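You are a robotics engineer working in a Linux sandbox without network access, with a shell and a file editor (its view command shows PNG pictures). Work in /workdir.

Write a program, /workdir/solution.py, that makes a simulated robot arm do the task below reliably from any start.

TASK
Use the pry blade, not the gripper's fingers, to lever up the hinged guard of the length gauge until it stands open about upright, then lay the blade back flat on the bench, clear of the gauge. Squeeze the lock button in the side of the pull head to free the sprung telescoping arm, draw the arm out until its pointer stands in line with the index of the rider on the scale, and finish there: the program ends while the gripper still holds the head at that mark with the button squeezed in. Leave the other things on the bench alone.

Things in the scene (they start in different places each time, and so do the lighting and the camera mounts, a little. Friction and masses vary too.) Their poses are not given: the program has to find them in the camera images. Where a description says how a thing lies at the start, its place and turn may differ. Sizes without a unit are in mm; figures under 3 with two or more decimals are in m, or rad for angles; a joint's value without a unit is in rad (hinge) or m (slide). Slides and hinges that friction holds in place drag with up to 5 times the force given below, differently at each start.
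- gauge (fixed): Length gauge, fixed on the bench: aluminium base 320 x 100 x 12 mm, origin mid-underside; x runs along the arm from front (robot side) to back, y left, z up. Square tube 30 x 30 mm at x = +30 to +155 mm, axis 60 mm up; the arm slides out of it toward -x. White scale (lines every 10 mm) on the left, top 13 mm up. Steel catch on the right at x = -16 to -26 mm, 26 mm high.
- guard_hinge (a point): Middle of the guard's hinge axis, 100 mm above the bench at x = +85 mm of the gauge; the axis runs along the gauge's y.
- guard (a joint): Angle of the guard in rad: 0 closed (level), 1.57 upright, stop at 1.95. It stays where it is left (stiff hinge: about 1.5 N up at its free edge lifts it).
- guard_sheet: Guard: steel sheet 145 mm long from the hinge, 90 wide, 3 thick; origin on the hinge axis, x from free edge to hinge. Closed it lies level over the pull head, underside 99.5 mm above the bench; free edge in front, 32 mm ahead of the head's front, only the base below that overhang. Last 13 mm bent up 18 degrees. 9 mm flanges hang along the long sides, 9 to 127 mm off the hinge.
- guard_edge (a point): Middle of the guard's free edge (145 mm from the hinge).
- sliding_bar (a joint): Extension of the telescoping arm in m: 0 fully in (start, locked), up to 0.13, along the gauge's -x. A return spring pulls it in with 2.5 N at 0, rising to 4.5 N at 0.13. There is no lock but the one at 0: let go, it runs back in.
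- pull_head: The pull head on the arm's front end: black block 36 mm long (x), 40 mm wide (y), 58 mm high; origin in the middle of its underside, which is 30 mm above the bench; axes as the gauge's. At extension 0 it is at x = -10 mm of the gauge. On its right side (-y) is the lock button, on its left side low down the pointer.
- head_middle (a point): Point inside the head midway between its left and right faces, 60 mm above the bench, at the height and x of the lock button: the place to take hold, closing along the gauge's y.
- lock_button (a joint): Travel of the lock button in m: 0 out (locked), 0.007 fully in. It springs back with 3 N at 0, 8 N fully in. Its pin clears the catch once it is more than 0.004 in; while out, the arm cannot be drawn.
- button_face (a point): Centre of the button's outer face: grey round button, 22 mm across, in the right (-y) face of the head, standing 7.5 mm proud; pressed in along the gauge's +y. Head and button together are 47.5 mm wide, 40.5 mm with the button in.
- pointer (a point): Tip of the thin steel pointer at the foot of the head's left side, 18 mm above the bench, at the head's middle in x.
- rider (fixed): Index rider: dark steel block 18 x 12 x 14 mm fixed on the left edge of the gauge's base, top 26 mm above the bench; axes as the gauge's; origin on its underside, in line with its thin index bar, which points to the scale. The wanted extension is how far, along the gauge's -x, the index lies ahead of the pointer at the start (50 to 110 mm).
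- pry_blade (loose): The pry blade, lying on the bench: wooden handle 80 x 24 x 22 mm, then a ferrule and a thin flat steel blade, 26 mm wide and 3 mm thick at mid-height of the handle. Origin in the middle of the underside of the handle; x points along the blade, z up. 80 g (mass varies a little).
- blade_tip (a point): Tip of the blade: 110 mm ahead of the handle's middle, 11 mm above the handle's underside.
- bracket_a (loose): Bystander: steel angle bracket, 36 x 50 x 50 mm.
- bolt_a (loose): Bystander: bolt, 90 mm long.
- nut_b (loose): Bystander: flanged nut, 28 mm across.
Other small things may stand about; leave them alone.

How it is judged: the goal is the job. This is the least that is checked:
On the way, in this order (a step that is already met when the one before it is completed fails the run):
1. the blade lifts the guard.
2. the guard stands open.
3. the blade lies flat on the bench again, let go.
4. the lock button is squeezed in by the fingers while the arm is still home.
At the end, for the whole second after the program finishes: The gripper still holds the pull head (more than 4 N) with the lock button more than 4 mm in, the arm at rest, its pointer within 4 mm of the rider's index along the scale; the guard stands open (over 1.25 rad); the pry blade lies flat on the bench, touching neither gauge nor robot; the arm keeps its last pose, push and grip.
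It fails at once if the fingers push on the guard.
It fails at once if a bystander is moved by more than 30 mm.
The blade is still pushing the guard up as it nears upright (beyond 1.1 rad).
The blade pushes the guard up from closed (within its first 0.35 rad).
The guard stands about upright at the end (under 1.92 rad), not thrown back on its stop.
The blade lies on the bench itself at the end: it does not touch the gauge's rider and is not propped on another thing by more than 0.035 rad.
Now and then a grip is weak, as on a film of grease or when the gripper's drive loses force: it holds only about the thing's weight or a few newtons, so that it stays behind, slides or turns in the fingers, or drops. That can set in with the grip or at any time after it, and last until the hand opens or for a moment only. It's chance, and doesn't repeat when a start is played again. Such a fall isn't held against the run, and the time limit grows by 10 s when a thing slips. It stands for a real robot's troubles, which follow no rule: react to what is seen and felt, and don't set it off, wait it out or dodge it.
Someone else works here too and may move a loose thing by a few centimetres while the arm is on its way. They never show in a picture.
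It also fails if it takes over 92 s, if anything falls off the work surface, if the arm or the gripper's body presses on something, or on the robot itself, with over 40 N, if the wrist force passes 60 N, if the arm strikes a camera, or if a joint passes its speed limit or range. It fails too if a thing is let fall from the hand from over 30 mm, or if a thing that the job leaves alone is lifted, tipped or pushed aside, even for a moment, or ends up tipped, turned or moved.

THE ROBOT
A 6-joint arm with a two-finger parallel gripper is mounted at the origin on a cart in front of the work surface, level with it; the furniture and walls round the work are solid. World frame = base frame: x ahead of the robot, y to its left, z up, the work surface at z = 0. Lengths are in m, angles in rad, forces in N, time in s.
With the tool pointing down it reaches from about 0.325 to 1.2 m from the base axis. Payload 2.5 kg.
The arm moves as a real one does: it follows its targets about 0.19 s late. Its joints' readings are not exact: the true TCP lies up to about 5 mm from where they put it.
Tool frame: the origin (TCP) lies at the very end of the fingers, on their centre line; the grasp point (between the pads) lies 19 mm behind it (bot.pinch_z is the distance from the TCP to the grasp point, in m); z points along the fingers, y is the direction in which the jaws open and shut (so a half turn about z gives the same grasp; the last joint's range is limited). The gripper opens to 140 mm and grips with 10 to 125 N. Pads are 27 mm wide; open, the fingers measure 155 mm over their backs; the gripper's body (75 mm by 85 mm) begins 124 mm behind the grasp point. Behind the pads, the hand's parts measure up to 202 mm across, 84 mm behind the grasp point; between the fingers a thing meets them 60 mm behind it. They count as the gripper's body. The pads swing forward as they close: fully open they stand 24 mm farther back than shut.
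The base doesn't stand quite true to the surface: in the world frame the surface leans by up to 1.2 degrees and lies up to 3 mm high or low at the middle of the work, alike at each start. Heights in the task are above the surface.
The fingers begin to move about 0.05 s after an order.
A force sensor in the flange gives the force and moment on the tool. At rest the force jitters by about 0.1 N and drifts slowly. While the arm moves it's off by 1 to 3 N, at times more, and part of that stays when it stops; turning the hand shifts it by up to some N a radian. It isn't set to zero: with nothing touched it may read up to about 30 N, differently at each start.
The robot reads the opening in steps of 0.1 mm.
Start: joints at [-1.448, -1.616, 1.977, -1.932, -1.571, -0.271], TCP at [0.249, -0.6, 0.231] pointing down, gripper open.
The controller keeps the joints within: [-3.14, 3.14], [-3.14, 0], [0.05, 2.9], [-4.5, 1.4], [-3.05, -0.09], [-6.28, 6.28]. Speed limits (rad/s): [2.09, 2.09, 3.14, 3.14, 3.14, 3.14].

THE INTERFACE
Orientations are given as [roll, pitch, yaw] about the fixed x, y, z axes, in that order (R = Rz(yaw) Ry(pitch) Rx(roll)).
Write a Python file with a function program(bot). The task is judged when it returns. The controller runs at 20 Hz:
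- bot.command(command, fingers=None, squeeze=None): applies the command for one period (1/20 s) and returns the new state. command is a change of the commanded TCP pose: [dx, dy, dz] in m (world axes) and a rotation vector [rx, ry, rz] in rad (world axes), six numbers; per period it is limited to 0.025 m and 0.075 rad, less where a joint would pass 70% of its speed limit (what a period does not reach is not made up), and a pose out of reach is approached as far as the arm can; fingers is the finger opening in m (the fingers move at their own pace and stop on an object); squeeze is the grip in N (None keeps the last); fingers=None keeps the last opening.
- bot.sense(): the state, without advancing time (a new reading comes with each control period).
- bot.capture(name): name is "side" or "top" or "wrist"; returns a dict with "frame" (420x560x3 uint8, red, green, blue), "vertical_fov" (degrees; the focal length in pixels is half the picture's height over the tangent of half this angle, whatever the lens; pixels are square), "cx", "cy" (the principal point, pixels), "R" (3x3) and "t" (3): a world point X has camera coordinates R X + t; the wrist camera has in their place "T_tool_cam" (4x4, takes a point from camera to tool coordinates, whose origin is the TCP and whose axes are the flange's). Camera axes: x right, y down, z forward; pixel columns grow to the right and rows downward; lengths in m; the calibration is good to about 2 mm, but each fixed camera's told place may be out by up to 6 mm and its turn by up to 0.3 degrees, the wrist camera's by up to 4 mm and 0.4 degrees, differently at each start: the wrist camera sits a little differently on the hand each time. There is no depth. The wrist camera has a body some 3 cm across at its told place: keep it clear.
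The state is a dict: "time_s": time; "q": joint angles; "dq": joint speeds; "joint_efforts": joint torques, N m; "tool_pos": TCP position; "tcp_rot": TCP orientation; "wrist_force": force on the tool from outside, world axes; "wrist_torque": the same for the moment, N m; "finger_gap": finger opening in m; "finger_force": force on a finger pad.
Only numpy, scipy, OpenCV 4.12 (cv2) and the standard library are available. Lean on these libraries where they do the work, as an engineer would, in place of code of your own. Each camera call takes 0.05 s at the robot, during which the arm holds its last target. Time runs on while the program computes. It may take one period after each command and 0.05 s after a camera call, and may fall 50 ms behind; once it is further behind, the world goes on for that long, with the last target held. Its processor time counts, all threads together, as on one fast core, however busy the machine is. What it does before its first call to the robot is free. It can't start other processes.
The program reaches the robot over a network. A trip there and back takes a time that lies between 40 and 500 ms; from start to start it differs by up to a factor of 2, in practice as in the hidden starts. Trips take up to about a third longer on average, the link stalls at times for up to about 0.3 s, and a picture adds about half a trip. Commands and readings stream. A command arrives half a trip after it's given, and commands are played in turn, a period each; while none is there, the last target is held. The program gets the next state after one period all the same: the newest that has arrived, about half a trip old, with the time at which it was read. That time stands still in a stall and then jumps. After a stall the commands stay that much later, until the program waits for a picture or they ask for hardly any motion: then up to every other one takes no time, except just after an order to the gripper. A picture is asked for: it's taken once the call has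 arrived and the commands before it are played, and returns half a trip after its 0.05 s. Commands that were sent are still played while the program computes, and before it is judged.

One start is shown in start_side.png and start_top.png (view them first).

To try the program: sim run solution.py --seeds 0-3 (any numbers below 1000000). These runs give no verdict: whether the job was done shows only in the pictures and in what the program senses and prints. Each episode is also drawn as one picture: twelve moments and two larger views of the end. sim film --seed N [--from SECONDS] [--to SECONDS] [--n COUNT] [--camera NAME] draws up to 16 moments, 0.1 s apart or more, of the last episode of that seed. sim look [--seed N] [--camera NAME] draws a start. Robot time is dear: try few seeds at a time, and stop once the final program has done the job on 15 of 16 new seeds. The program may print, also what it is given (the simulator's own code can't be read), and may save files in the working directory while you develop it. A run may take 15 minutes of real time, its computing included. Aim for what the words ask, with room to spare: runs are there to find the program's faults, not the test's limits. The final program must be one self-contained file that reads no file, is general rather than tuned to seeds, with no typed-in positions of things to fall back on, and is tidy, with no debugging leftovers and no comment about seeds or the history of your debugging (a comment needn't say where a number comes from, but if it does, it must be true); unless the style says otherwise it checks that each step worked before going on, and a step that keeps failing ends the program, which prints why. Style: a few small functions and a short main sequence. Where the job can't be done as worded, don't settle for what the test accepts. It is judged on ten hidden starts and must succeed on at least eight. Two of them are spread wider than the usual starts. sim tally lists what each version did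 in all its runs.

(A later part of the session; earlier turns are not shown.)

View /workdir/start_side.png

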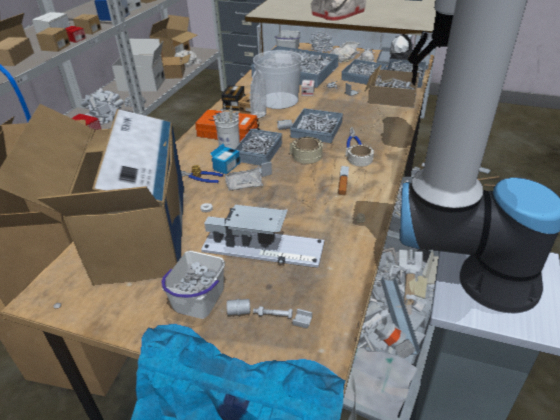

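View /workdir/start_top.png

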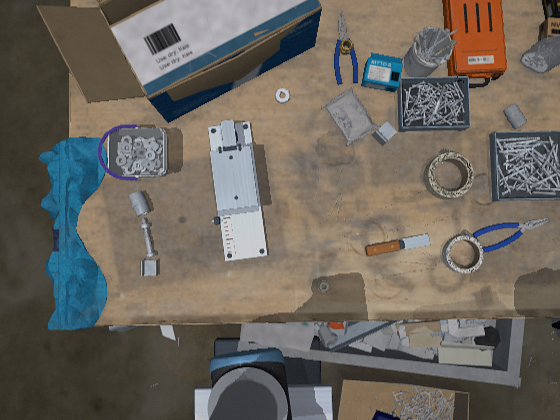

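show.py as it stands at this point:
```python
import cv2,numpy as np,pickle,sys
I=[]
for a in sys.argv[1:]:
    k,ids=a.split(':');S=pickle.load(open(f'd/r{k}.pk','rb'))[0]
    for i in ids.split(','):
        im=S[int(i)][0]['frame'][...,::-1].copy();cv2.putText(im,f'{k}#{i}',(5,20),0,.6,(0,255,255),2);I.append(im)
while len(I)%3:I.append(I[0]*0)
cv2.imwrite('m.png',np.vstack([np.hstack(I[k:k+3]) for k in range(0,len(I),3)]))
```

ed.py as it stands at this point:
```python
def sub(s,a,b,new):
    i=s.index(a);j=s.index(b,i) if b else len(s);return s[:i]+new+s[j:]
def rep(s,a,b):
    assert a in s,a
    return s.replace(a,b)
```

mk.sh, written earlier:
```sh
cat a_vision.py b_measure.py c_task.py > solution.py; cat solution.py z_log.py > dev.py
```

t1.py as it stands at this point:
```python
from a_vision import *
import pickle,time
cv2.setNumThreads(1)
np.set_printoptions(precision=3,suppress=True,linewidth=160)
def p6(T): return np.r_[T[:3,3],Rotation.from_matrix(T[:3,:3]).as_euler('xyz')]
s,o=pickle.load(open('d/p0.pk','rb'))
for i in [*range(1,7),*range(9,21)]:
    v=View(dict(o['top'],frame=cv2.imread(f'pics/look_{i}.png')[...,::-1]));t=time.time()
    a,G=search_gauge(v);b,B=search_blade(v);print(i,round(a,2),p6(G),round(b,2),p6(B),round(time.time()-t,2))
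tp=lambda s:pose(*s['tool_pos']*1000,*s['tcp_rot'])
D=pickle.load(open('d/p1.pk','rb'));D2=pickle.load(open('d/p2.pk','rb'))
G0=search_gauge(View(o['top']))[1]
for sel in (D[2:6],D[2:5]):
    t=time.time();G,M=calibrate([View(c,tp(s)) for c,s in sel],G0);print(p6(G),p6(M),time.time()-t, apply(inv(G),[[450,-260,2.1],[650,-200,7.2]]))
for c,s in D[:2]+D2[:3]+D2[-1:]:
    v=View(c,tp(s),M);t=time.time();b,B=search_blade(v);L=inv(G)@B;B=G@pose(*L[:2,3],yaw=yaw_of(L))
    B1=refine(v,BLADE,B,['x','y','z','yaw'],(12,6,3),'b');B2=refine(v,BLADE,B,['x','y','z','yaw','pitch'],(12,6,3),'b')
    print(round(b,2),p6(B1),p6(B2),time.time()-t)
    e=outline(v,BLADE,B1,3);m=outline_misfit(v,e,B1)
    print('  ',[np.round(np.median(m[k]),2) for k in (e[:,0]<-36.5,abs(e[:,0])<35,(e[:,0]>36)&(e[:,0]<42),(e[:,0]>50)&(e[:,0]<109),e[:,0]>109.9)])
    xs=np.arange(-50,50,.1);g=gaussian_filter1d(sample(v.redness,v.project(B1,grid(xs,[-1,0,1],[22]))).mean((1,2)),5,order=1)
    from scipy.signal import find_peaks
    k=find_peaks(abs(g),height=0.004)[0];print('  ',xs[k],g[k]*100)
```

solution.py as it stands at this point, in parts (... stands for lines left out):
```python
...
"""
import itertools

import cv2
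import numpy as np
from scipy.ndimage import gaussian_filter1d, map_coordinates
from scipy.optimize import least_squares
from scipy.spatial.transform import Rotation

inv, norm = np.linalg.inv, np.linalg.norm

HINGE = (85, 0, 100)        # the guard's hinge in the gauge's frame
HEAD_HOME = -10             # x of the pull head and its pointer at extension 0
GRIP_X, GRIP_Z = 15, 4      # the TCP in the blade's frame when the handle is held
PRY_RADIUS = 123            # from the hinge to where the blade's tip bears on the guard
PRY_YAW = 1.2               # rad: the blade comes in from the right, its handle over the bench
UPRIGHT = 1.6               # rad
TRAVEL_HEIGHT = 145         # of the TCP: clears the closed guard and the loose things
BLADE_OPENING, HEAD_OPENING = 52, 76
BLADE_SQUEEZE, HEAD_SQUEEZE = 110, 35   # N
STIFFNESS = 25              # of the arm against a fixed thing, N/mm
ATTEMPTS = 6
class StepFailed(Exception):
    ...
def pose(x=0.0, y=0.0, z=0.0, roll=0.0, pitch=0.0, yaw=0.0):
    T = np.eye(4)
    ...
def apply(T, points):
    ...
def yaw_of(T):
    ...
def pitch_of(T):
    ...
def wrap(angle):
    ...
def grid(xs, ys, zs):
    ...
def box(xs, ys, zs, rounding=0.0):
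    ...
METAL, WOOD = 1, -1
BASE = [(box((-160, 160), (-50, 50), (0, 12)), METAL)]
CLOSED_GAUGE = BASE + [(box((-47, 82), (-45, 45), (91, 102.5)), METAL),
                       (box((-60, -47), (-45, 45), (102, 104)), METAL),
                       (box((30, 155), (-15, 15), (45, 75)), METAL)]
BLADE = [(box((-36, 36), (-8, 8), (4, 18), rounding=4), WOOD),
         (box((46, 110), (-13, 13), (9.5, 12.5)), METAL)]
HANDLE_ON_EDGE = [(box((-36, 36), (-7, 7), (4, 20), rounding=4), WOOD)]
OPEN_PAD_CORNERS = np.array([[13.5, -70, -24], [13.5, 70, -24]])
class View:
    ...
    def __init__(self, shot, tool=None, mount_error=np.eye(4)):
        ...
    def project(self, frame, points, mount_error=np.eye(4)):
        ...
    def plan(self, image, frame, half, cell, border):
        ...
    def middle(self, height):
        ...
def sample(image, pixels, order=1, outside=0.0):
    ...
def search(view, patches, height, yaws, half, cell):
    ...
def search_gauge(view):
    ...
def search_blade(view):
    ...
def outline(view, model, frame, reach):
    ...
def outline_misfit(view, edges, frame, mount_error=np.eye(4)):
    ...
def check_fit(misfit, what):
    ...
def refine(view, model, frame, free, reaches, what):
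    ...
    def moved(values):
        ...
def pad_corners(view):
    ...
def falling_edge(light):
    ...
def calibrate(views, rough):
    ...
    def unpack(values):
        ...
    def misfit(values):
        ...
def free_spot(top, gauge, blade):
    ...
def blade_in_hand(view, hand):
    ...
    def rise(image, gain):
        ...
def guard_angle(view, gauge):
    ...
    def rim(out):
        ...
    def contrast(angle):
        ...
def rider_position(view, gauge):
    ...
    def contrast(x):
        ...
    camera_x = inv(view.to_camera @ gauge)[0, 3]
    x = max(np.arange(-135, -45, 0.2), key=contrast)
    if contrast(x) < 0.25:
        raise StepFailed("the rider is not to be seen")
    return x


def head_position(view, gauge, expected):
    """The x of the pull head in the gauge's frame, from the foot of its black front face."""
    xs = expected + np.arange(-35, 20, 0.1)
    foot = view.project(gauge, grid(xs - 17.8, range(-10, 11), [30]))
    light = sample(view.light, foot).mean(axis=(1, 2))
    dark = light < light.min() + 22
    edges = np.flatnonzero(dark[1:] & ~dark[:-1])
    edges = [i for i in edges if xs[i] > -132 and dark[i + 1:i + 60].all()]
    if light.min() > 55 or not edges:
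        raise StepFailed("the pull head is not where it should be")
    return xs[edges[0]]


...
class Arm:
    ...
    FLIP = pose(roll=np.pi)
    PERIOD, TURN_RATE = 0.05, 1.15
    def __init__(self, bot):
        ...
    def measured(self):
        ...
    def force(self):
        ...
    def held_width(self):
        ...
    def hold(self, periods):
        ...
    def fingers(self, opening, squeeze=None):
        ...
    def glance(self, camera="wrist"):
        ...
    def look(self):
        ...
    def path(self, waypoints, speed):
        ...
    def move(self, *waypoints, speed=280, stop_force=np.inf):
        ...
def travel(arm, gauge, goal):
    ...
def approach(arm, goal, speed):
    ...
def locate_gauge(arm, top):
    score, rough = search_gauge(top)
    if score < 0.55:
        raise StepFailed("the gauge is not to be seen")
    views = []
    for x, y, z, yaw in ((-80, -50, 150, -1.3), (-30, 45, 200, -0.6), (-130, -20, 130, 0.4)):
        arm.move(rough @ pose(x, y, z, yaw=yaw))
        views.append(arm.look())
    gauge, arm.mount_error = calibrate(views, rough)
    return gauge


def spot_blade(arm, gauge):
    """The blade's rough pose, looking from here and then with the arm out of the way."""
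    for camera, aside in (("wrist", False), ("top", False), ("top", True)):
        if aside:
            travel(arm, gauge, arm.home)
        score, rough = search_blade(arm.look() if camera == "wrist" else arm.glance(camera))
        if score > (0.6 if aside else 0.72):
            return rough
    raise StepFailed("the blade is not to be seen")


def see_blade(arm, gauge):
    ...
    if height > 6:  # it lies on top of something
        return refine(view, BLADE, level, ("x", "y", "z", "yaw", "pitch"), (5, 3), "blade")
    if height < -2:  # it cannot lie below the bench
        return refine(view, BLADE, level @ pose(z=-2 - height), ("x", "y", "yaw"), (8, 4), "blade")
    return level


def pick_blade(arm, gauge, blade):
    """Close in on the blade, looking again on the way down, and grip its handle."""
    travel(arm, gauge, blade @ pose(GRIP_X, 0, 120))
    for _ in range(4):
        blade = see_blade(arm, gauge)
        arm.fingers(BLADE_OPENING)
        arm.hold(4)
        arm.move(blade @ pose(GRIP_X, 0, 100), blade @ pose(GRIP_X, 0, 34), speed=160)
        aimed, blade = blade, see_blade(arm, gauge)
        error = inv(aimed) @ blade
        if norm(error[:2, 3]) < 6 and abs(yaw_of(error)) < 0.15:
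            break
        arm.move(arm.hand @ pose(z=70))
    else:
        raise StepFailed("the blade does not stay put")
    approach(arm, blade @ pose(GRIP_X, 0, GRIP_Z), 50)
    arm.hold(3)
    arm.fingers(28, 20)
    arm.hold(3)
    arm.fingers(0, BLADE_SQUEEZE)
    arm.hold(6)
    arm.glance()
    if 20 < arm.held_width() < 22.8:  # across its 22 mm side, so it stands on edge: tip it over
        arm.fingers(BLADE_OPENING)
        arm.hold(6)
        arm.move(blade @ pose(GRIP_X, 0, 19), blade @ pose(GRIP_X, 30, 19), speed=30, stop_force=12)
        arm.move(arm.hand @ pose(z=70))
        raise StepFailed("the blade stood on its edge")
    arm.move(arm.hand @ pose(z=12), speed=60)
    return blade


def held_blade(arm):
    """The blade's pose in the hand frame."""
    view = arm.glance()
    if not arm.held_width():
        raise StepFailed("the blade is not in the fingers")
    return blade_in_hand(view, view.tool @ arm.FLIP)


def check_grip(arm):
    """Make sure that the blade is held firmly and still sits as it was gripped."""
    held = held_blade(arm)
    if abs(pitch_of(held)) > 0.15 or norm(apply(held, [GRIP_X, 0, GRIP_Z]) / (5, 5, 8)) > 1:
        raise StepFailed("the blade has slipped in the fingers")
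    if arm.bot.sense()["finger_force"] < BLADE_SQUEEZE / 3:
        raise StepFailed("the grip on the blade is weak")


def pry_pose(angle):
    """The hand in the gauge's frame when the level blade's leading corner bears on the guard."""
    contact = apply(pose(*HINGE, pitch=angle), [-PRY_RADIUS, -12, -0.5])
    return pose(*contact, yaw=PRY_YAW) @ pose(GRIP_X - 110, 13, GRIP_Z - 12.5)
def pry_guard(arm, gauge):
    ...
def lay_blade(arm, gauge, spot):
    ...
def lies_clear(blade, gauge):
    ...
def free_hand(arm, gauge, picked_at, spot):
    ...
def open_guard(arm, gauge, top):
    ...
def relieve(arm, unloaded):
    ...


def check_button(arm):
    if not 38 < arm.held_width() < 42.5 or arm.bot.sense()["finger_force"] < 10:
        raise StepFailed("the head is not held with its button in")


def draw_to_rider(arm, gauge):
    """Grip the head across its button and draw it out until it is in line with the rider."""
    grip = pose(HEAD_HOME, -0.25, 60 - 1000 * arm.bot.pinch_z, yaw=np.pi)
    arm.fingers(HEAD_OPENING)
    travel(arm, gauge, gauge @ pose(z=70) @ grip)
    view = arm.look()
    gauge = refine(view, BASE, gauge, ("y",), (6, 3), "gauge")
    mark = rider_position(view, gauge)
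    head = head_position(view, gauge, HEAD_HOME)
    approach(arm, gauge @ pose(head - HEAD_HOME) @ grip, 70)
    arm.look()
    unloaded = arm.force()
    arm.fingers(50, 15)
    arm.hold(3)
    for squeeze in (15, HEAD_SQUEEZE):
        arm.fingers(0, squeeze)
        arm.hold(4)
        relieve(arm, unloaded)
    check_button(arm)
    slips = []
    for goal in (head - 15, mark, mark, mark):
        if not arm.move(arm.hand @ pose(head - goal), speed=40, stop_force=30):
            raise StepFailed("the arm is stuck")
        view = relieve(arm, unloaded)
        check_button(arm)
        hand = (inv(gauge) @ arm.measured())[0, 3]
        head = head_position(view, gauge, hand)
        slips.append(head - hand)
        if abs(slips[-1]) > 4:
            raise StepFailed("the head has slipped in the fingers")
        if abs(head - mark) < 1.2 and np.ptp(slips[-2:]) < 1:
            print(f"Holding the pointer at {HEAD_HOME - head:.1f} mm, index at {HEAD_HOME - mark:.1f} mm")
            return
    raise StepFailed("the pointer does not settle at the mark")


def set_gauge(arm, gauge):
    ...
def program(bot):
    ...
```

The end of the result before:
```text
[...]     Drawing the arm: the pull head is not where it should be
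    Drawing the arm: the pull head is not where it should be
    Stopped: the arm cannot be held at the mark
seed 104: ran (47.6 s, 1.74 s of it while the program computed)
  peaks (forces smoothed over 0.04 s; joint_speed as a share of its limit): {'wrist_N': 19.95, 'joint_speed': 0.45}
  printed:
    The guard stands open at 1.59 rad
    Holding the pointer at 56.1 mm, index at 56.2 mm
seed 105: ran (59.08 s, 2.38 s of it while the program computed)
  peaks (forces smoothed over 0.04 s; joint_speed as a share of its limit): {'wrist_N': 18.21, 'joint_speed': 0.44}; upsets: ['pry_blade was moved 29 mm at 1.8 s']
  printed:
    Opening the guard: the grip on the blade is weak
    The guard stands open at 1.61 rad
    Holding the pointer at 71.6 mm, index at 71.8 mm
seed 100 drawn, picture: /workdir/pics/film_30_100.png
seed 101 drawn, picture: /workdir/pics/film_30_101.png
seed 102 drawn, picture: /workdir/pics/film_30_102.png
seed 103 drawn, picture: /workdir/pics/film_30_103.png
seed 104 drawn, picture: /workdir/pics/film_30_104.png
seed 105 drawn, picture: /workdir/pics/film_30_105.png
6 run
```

```bash
cd /workdir; sim run dev.py --seeds 103 | tee o.txt | tail -16; K=$(awk '/ key /{print $2}' o.txt); python3 show.py $K:-8,-7,-1; cat > t7.py <<'E'
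from solution import *
import pickle,glob
np.set_printoptions(precision=0,suppress=True,linewidth=220)
tp=lambda s:pose(*s['tool_pos']*1000,*s['tcp_rot'])
for f in sorted(glob.glob('d/r*.pk')):
    S,C=pickle.load(open(f,'rb'))
    for n,i,a,r in C:
        if n=='rider_position':
            v=View(S[i][0],tp(S[i][1]),C[0][3][1]);xs=-10+np.arange(-20,40,2)
            print(f,sample(v.light, v.project(a[0], grid(xs - 17.8, range(-10, 11), [30]))).mean(axis=(1, 2)).astype(int));break
E
python3 t7.py
```

View /workdir/m.png

```text
    41.4 #16 rider_position -81.20 
    Drawing the arm: the pull head is not where it should be
    43.7 #17 rider_position -81.20 
    Drawing the arm: the pull head is not where it should be
    46.0 #18 rider_position -81.20 
    Drawing the arm: the pull head is not where it should be
    48.4 #19 rider_position -81.20 
    Drawing the arm: the pull head is not where it should be
    50.6 #20 rider_position -81.20 
    Drawing the arm: the pull head is not where it should be
    52.9 #21 rider_position -81.20 
    Drawing the arm: the pull head is not where it should be
    Stopped: the arm cannot be held at the mark
    key 39793
seed 103 drawn, picture: /workdir/pics/film_31_103.png
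1 run
d/r11504.pk [199 199 199 199 199 199 199 199 199 174 108  18  19  19  19  18  23  36  47  46  45  44  39  33  25  23  22  23  22  22]
d/r14422.pk [143 143 143 143 143 143 143 135  17  12  12  12  12  14  22  26  25  24  24  33  38  46  47  46  46  46  45  45  44  44]
d/r17021.pk [143 143 143 143 143 143 143 143 143 140  78  11  12  12  11  12  17  23  25  24  28  38  37  43  47  46  46  46  45  44]
d/r1977.pk [196 196 196 196 196 196 195 195 195 149  50  19  19  19  19  19  29  40  44  43  43  42  42  40  33  27  22  21  21  21]
d/r35139.pk [115 115 115 115 115 115 114 115 114 114  48  39  39  38  37  37  40  48  51  50  49  49  49  48  48  48  48  48  47  47]
d/r39793.pk [206 206 206 206 206 205 205 205 205 185 126  67  65  63  61  59  60  67  71  69  66  64  60  55  52  49  49  48  48  48]
d/r40326.pk [178 178 178 178 165 152 137 114 113 115  22  13  13  12  14  13  17  20  20  20  19  19  20  20  18  19  19  19  28  40]
d/r40955.pk [178 178 176 180 181 181 181 180 184 157  81  14  15  14  15  14  22  29  31  30  29  24  25  25  22  22  21  21  21  20]
d/r42598.pk [177 177 177 181 180 180 180 181 184 156  93  14  14  14  13  14  22  30  32  31  29  23  25  24  21  21  22  20  20  21]
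d/r44953.pk [220 220 220 220 220 220 220 220 217 158  16  16  16  17  19  41  69  72  68  67  64  63  62  57  50  39  35  35  34  33]
d/r62142.pk [112 112 112 112 112 112 112 112 112 112  29  24  23  23  24  24  26  29  29  29  29  29  29  29  28  28  28  28  28  28]
d/r65814.pk [122 122 122 121 121 121 121 121 121 119  81  16  15  15  15  15  20  25  26  26  26  25  25  24  23  22  21  19  20  20]
d/r65913.pk [130 129 129 129 129 129 129 128 128 128 126  33  32  32  32  31  33  35  36  36  36  36  36  36  37  37  37  37  37  38]
d/r69399.pk [182 176 170 159 153 152 151 149 146 139 119  17  17  16  17  17  19  24  27  32  33  33  34  36  37  37  37  37  38  37]
d/r9651.pk [127 127 127 125 122 120 120 120 119 119 100  51  51  50  49  48  50  59  65  65  65  65  64  64  64  65  64  65  65  65]
```

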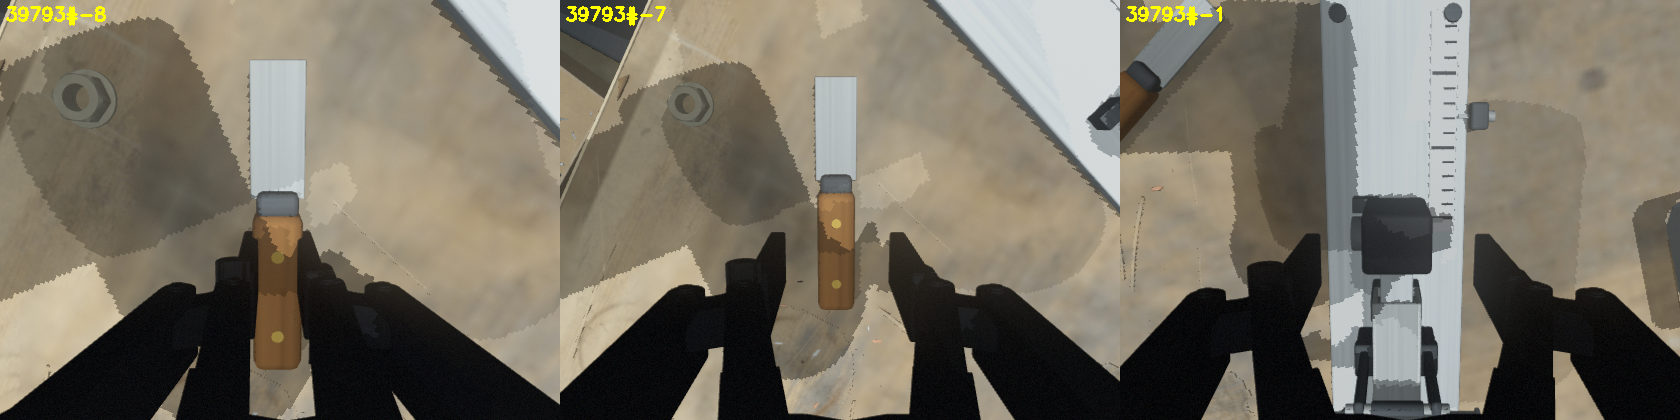

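```bash
cd /workdir; python3 - <<'E'
from ed import *
s=open('b_measure.py').read()
s=sub(s,"    xs = expected +",None,'''    xs = np.arange(max(expected - 35, -136), expected + 20, 0.1)
    foot = view.project(gauge, grid(xs - 17.8, range(-10, 11), [30]))
    light = np.median(sample(view.light, foot), axis=(1, 2))
    after = light[24:]
    drop = light[:-24] - after
    steps = find_peaks(drop / (after + 10) * (drop > 20), distance=15)[0]
    if not len(steps):
        raise StepFailed("the pull head is not to be seen")
    # Shadows make steps too: the head's is the first that falls to about the darkest level.
    step = next(i for i in steps if after[i] < after[steps].min() + 20)
    return xs[step + np.flatnonzero(light[step:step + 25] > after[step] + 20)[-1]]
''')
open('b_measure.py','w').write(s)
s=open('a_vision.py').read()
s=rep(s,"from scipy.spatial","from scipy.signal import find_peaks\nfrom scipy.spatial")
open('a_vision.py','w').write(s)
s=open('c_task.py').read()
s=rep(s,'''def pick_blade(arm, gauge, blade):
    """Close in on the blade, looking again on the way down, and grip its handle."""''','''def close_in(arm, gauge, blade):
    """Bring the fingers just above the handle, following it if it is moved; return its pose."""''')
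s=rep(s,'''            break
        arm.move(arm.hand @ pose(z=70))
    else:
        raise StepFailed("the blade does not stay put")
''','''            return blade
        arm.move(arm.hand @ pose(z=70))
    raise StepFailed("the blade does not stay put")


def tip_over(arm, blade):
    """Push the top of a handle that stands on edge, so that it falls flat."""
    arm.fingers(BLADE_OPENING)
    arm.hold(6)
    arm.move(blade @ pose(GRIP_X, 0, 19), blade @ pose(GRIP_X, 30, 19), speed=30, stop_force=12)
    arm.move(arm.hand @ pose(z=70))


def pick_blade(arm, gauge, blade):
    """Grip the handle and lift it a little; return the pose in which the blade lay."""
    blade = close_in(arm, gauge, blade)
''')
s=sub(s,"    arm.glance()\n    if 20",'        raise StepFailed("the blade stood','''    arm.glance()  # returns once the orders are played
    if 20 < arm.held_width() < 22.8:  # gripped across the handle's 22 mm side
        tip_over(arm, blade)
''')
s=rep(s,'''def draw_to_rider(arm, gauge):
    """Grip the head across its button and draw it out until it is in line with the rider."""
''','''def squeeze_head(arm):
    """Close on the head and its button, gently at first; return the unloaded force reading."""
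@@@    return unloaded


def draw_to_rider(arm, gauge):
    """Grip the head across its button and draw it out until it is in line with the rider."""
''')
i=s.index("    arm.look()\n    unloaded");j=s.index("    slips = []");body=s[i:j]
s=(s[:i]+"    unloaded = squeeze_head(arm)\n"+s[j:]).replace("@@@",body)
open('c_task.py','w').write(s)
E
sh mk.sh; cat > t7.py <<'E'
from solution import *
import pickle,glob
tp=lambda s:pose(*s['tool_pos']*1000,*s['tcp_rot'])
for f in sorted(glob.glob('d/r*.pk')):
    S,C=pickle.load(open(f,'rb'));o=[]
    for n,i,a,r in C:
        if n in('rider_position','head_position'):
            v=View(S[i][0],tp(S[i][1]),C[0][3][1])
            o.append(f'home {head_position(v,a[0],-10):.1f}' if n[0]=='r' else f'{head_position(v,*a)-r:+.1f}')
    print(f,*o)
E
python3 t7.py && sim run solution.py --seeds 103,200-205
```

```text
d/r11504.pk home -9.1 +0.0 +0.1 -0.0
d/r14422.pk home -14.3 +0.3 +0.2 +0.3
d/r17021.pk home -9.4 +0.3 +0.2 +0.2
d/r1977.pk home -10.0 -0.2 -0.2 -0.2
d/r35139.pk home -10.3 +0.1 +0.1 +0.1
d/r39793.pk home -9.3 home -9.3 home -9.3 home -9.3 home -9.3 home -9.3
d/r40326.pk home -10.3 +0.2 +0.2 +0.2
d/r40955.pk home -9.5 +0.0 +0.0 home -9.5 +0.0 +0.0 -0.0
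d/r42598.pk home -9.5 +0.2 +0.2 +0.3
d/r44953.pk home -10.8 +0.2 +0.2 +0.1
d/r62142.pk home -10.5 +0.3 +0.2 +0.2
d/r62405.pk
d/r65814.pk home -9.5 +0.2 +0.3 +0.2
d/r65913.pk home -8.9 +0.2 +0.2 +0.1
d/r67532.pk
d/r69399.pk home -9.1 +0.2 +0.2 +0.3
d/r9651.pk home -9.7 +0.0 -0.2 -0.1
seed 103: ran (53.62 s, 1.81 s of it while the program computed)
  peaks (forces smoothed over 0.04 s; joint_speed as a share of its limit): {'wrist_N': 13.27, 'joint_speed': 0.42}; upsets: ['pry_blade was moved 18 mm at 2.9 s']
  printed:
    The guard stands open at 1.59 rad
    Holding the pointer at 71.0 mm, index at 71.2 mm
seed 200: ran (52.96 s, 1.72 s of it while the program computed)
  peaks (forces smoothed over 0.04 s; joint_speed as a share of its limit): {'wrist_N': 14.76, 'joint_speed': 0.4}
  printed:
    The guard stands open at 1.60 rad
    Holding the pointer at 76.0 mm, index at 76.2 mm
seed 201: ran (51.53 s, 1.65 s of it while the program computed)
  peaks (forces smoothed over 0.04 s; joint_speed as a share of its limit): {'wrist_N': 15.85, 'joint_speed': 0.52}
  printed:
    The guard stands open at 1.60 rad
    Holding the pointer at 88.0 mm, index at 88.4 mm
seed 202: ran (48.96 s, 1.82 s of it while the program computed)
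  peaks (forces smoothed over 0.04 s; joint_speed as a share of its limit): {'wrist_N': 20.24, 'joint_speed': 0.44}
  printed:
    The guard stands open at 1.60 rad
    Holding the pointer at 86.4 mm, index at 86.6 mm
seed 203: ran (53.28 s, 1.89 s of it while the program computed)
  peaks (forces smoothed over 0.04 s; joint_speed as a share of its limit): {'wrist_N': 16.35, 'joint_speed': 0.44}; upsets: ['pry_blade was moved 23 mm at 9.8 s']
  printed:
    The guard stands open at 1.60 rad
    Holding the pointer at 81.2 mm, index at 81.4 mm
seed 204: ran (53.41 s, 1.76 s of it while the program computed)
  peaks (forces smoothed over 0.04 s; joint_speed as a share of its limit): {'wrist_N': 14.69, 'joint_speed': 0.51}
  printed:
    The guard stands open at 1.59 rad
    Holding the pointer at 109.2 mm, index at 109.6 mm
seed 205: ran (70.83 s, 3.16 s of it while the program computed)
  peaks (forces smoothed over 0.04 s; joint_speed as a share of its limit): {'wrist_N': 13.22, 'joint_speed': 0.45}; upsets: ['pry_blade was moved 21 mm at 10.0 s']
  printed:
    Opening the guard: the blade has slipped in the fingers
    Opening the guard: the grip on the blade is weak
    The guard stands open at 1.60 rad
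    Holding the pointer at 85.0 mm, index at 85.2 mm
seed 103 drawn, picture: /workdir/pics/film_38_103.png
seed 200 drawn, picture: /workdir/pics/film_38_200.png
seed 201 drawn, picture: /workdir/pics/film_38_201.png
seed 202 drawn, picture: /workdir/pics/film_38_202.png
seed 203 drawn, picture: /workdir/pics/film_38_203.png
seed 204 drawn, picture: /workdir/pics/film_38_204.png
seed 205 drawn, picture: /workdir/pics/film_38_205.png
7 run
```

```bash
cd /workdir; sim run solution.py --seeds 206-215 | grep -v drawn; python3 - <<'E'
import cv2,glob,numpy as np
I=[]
for s in range(200,216):
    im=cv2.imread(sorted(glob.glob(f'pics/film_*_{s}.png'))[-1])[675:];im=cv2.resize(im,None,fx=.75,fy=.75,interpolation=cv2.INTER_AREA);cv2.putText(im,str(s),(5,40),0,.8,(0,255,255),2);I.append(im)
for n,o in(('m',0),('m2',8)):cv2.imwrite(n+'.png',np.vstack([np.hstack(I[k:k+2]) for k in range(o,o+8,2)]))
E
```

View /workdir/m.png

View /workdir/m2.png

```text
seed 206: ran (53.52 s, 1.87 s of it while the program computed)
  peaks (forces smoothed over 0.04 s; joint_speed as a share of its limit): {'wrist_N': 14.61, 'joint_speed': 0.4}; upsets: ['pry_blade was moved 22 mm at 10.2 s']
  printed:
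    The guard stands open at 1.59 rad
    Holding the pointer at 80.6 mm, index at 81.0 mm
seed 207: ran (51.35 s, 1.78 s of it while the program computed)
  peaks (forces smoothed over 0.04 s; joint_speed as a share of its limit): {'wrist_N': 18.52, 'joint_speed': 0.44}; upsets: ['pry_blade was moved 16 mm at 1.6 s']
  printed:
    The guard stands open at 1.60 rad
    Holding the pointer at 56.3 mm, index at 56.4 mm
seed 208: ran (51.69 s, 1.71 s of it while the program computed)
  peaks (forces smoothed over 0.04 s; joint_speed as a share of its limit): {'wrist_N': 17.73, 'joint_speed': 0.41}
  printed:
    The guard stands open at 1.59 rad
    Holding the pointer at 52.4 mm, index at 52.6 mm
seed 209: ran (55.18 s, 1.82 s of it while the program computed)
  peaks (forces smoothed over 0.04 s; joint_speed as a share of its limit): {'wrist_N': 20.56, 'joint_speed': 0.64}
  printed:
    The guard stands open at 1.59 rad
    Holding the pointer at 101.2 mm, index at 101.8 mm
seed 210: ran (50.43 s, 1.93 s of it while the program computed)
  peaks (forces smoothed over 0.04 s; joint_speed as a share of its limit): {'wrist_N': 20.3, 'joint_speed': 0.43}; upsets: ['pry_blade was moved 23 mm at 2.3 s']
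  printed:
    The guard stands open at 1.59 rad
    Holding the pointer at 53.2 mm, index at 53.4 mm
seed 211: ran (49.68 s, 1.77 s of it while the program computed)
  peaks (forces smoothed over 0.04 s; joint_speed as a share of its limit): {'wrist_N': 18.12, 'joint_speed': 0.43}; upsets: ['pry_blade was moved 22 mm at 2.7 s']
  printed:
    The guard stands open at 1.60 rad
    Holding the pointer at 90.4 mm, index at 90.8 mm
seed 212: ran (53.93 s, 1.9 s of it while the program computed)
  peaks (forces smoothed over 0.04 s; joint_speed as a share of its limit): {'wrist_N': 17.73, 'joint_speed': 0.43}
  printed:
    The guard stands open at 1.59 rad
    Holding the pointer at 97.7 mm, index at 98.0 mm
seed 213: ran (54.13 s, 1.88 s of it while the program computed)
  peaks (forces smoothed over 0.04 s; joint_speed as a share of its limit): {'wrist_N': 14.23, 'joint_speed': 0.5}
  printed:
    The guard stands open at 1.59 rad
    Holding the pointer at 86.3 mm, index at 86.6 mm
seed 214: ran (53.75 s, 1.82 s of it while the program computed)
  peaks (forces smoothed over 0.04 s; joint_speed as a share of its limit): {'wrist_N': 21.56, 'joint_speed': 0.47}; upsets: ['pry_blade was moved 24 mm at 2.1 s']
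  printed:
    The guard stands open at 1.62 rad
    Holding the pointer at 82.1 mm, index at 82.2 mm
seed 215: ran (50.84 s, 1.98 s of it while the program computed)
  peaks (forces smoothed over 0.04 s; joint_speed as a share of its limit): {'wrist_N': 16.55, 'joint_speed': 0.42}; upsets: ['pry_blade was moved 25 mm at 2.1 s']
  printed:
    The guard stands open at 1.59 rad
    Holding the pointer at 99.2 mm, index at 99.4 mm
10 run
```

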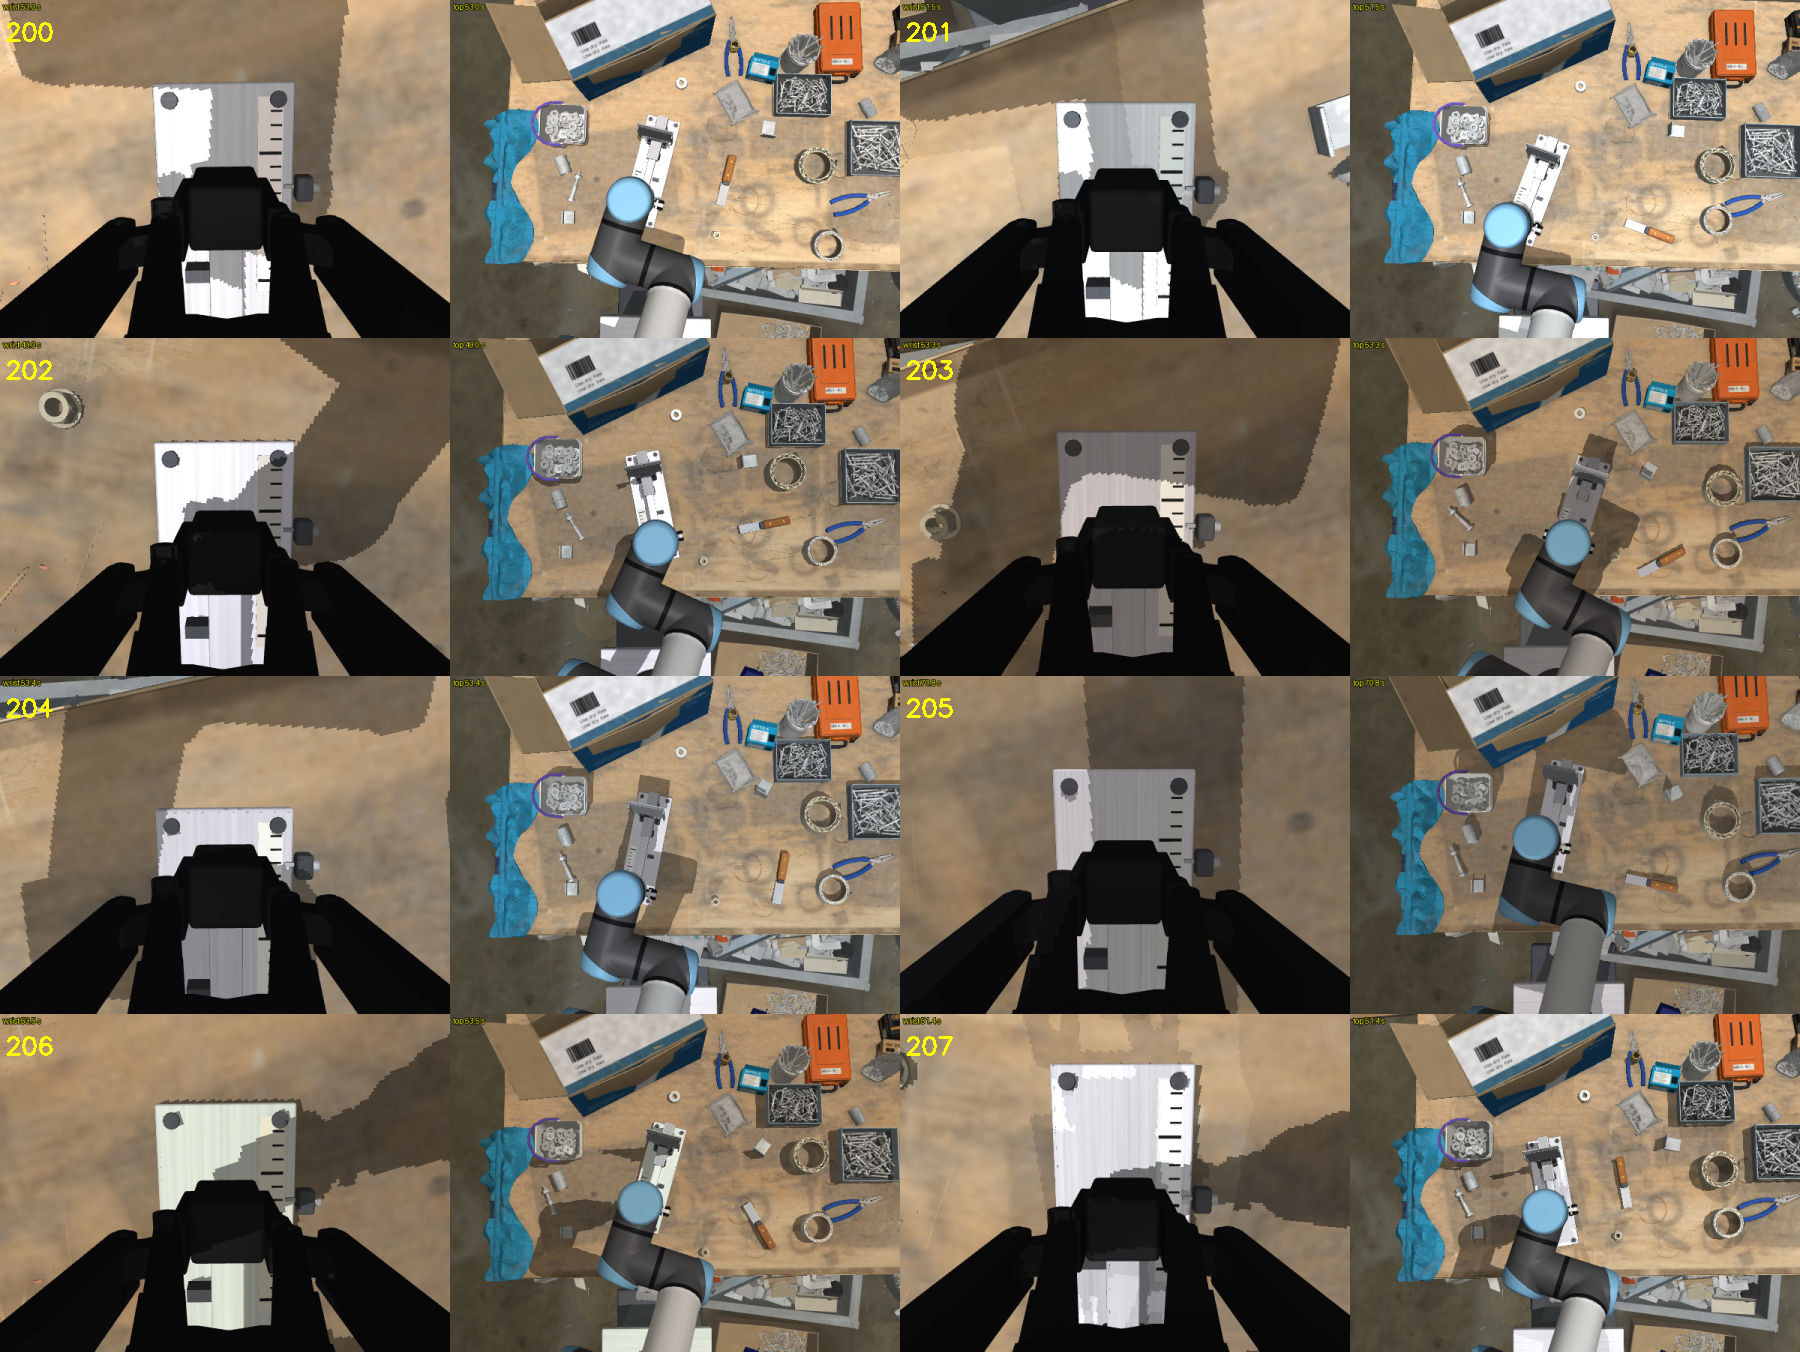

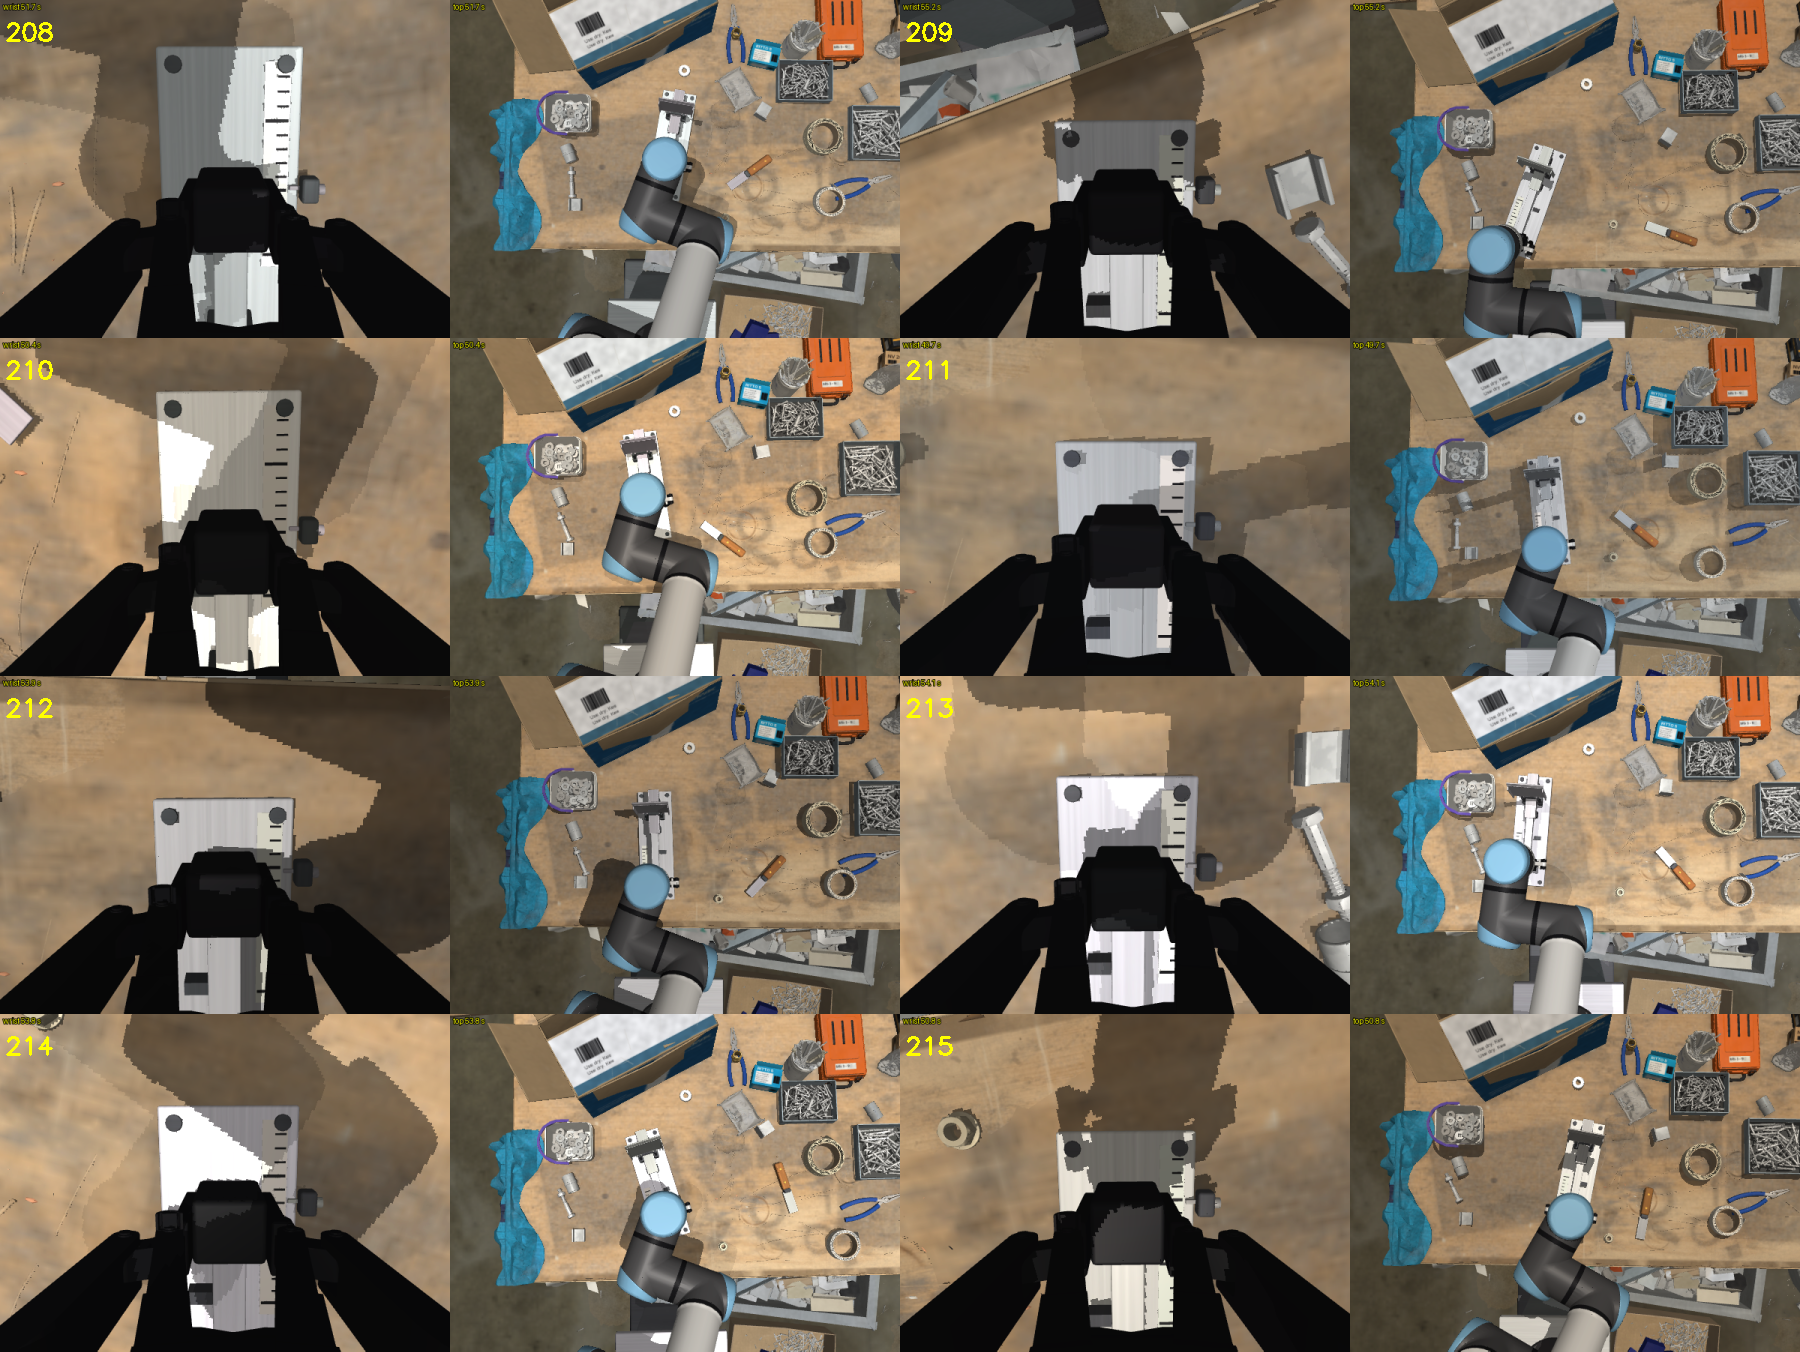

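```bash
cd /workdir; P=$(sim film --seed 205 --from 14 --to 38 --n 16 --camera wrist | awk '{print $2}'); cp $P m.png; sim tally | tail -30; grep -n -i -E "seed|pickle|open\(|debug" solution.py
```

View /workdir/m.png

```text
versions 1-10: 13 runs
version 11, dev.py: 3 runs, on seeds 6-7,11; peak wrist force 24 N, highest fall 0 mm, largest shift of a thing to be left alone 0 mm
version 12, f_C.py: 1 runs, on seeds 9; peak wrist force 18 N, highest fall 78 mm, largest shift of a thing to be left alone 0 mm
version 13, f_E.py: 1 runs, on seeds 10; peak wrist force 16 N, highest fall 115 mm, largest shift of a thing to be left alone 0 mm
version 14, f_D.py: 1 runs, on seeds 8; peak wrist force 16 N, highest fall 0 mm, largest shift of a thing to be left alone 0 mm
version 15, f_S.py: 1 runs, on seeds 3; peak wrist force 18 N, highest fall 22 mm, largest shift of a thing to be left alone 0 mm
version 16, f_S.py: 1 runs, on seeds 3; peak wrist force 18 N, highest fall 20 mm, largest shift of a thing to be left alone 0 mm
version 17, f_S.py: 1 runs, on seeds 3; peak wrist force 18 N, highest fall 25 mm, largest shift of a thing to be left alone 0 mm
version 18, f_S.py: 1 runs, on seeds 3; peak wrist force 19 N, highest fall 0 mm, largest shift of a thing to be left alone 0 mm
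version 19, f_S.py: 1 runs, on seeds 3; peak wrist force 18 N, highest fall 64 mm, largest shift of a thing to be left alone 0 mm
version 20, solution.py: 6 runs, on seeds 100-105; peak wrist force 20 N, highest fall 0 mm, largest shift of a thing to be left alone 0 mm
version 21, dev.py: 1 runs, on seeds 103; peak wrist force 15 N, highest fall 0 mm, largest shift of a thing to be left alone 0 mm
version 22, solution.py as it stands: 17 runs, on seeds 103,200-215; peak wrist force 22 N, highest fall 0 mm, largest shift of a thing to be left alone 0 mm
```

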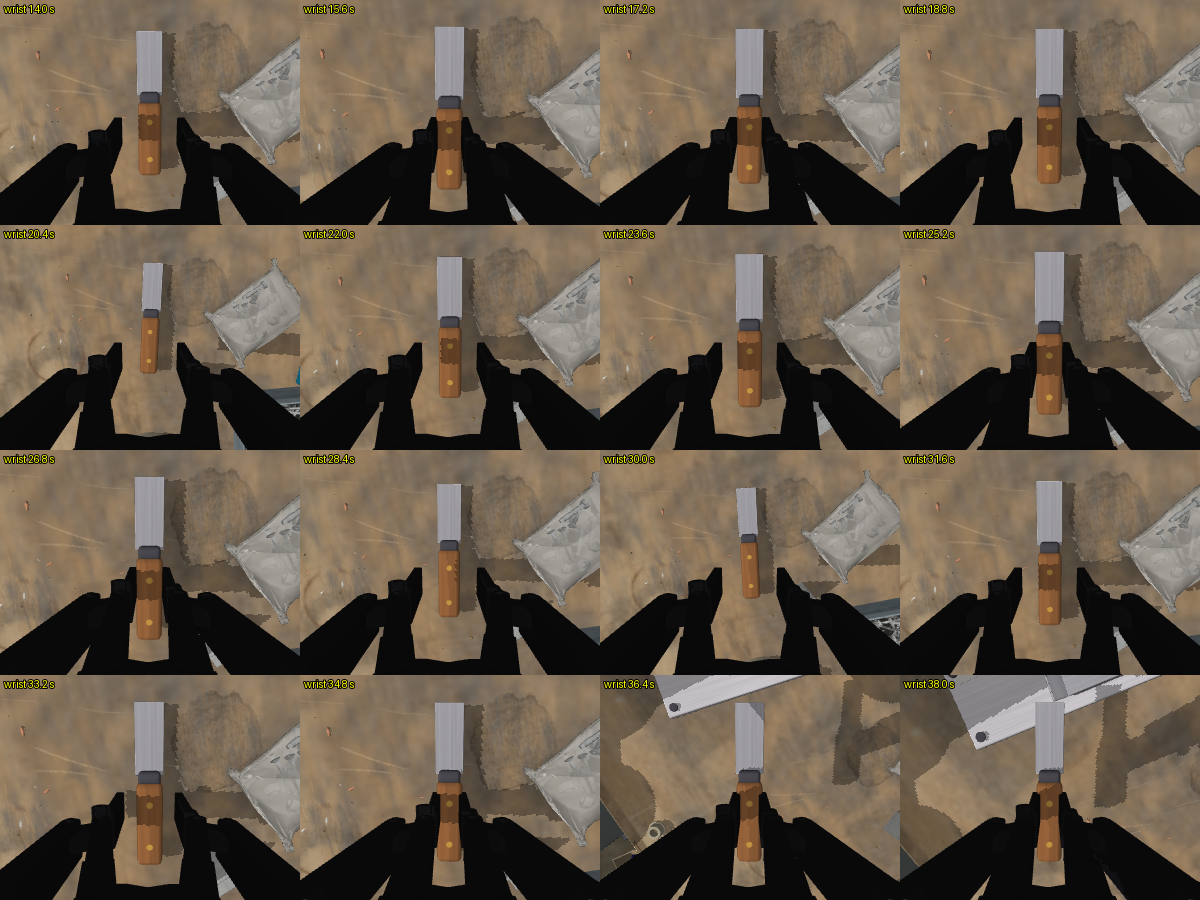

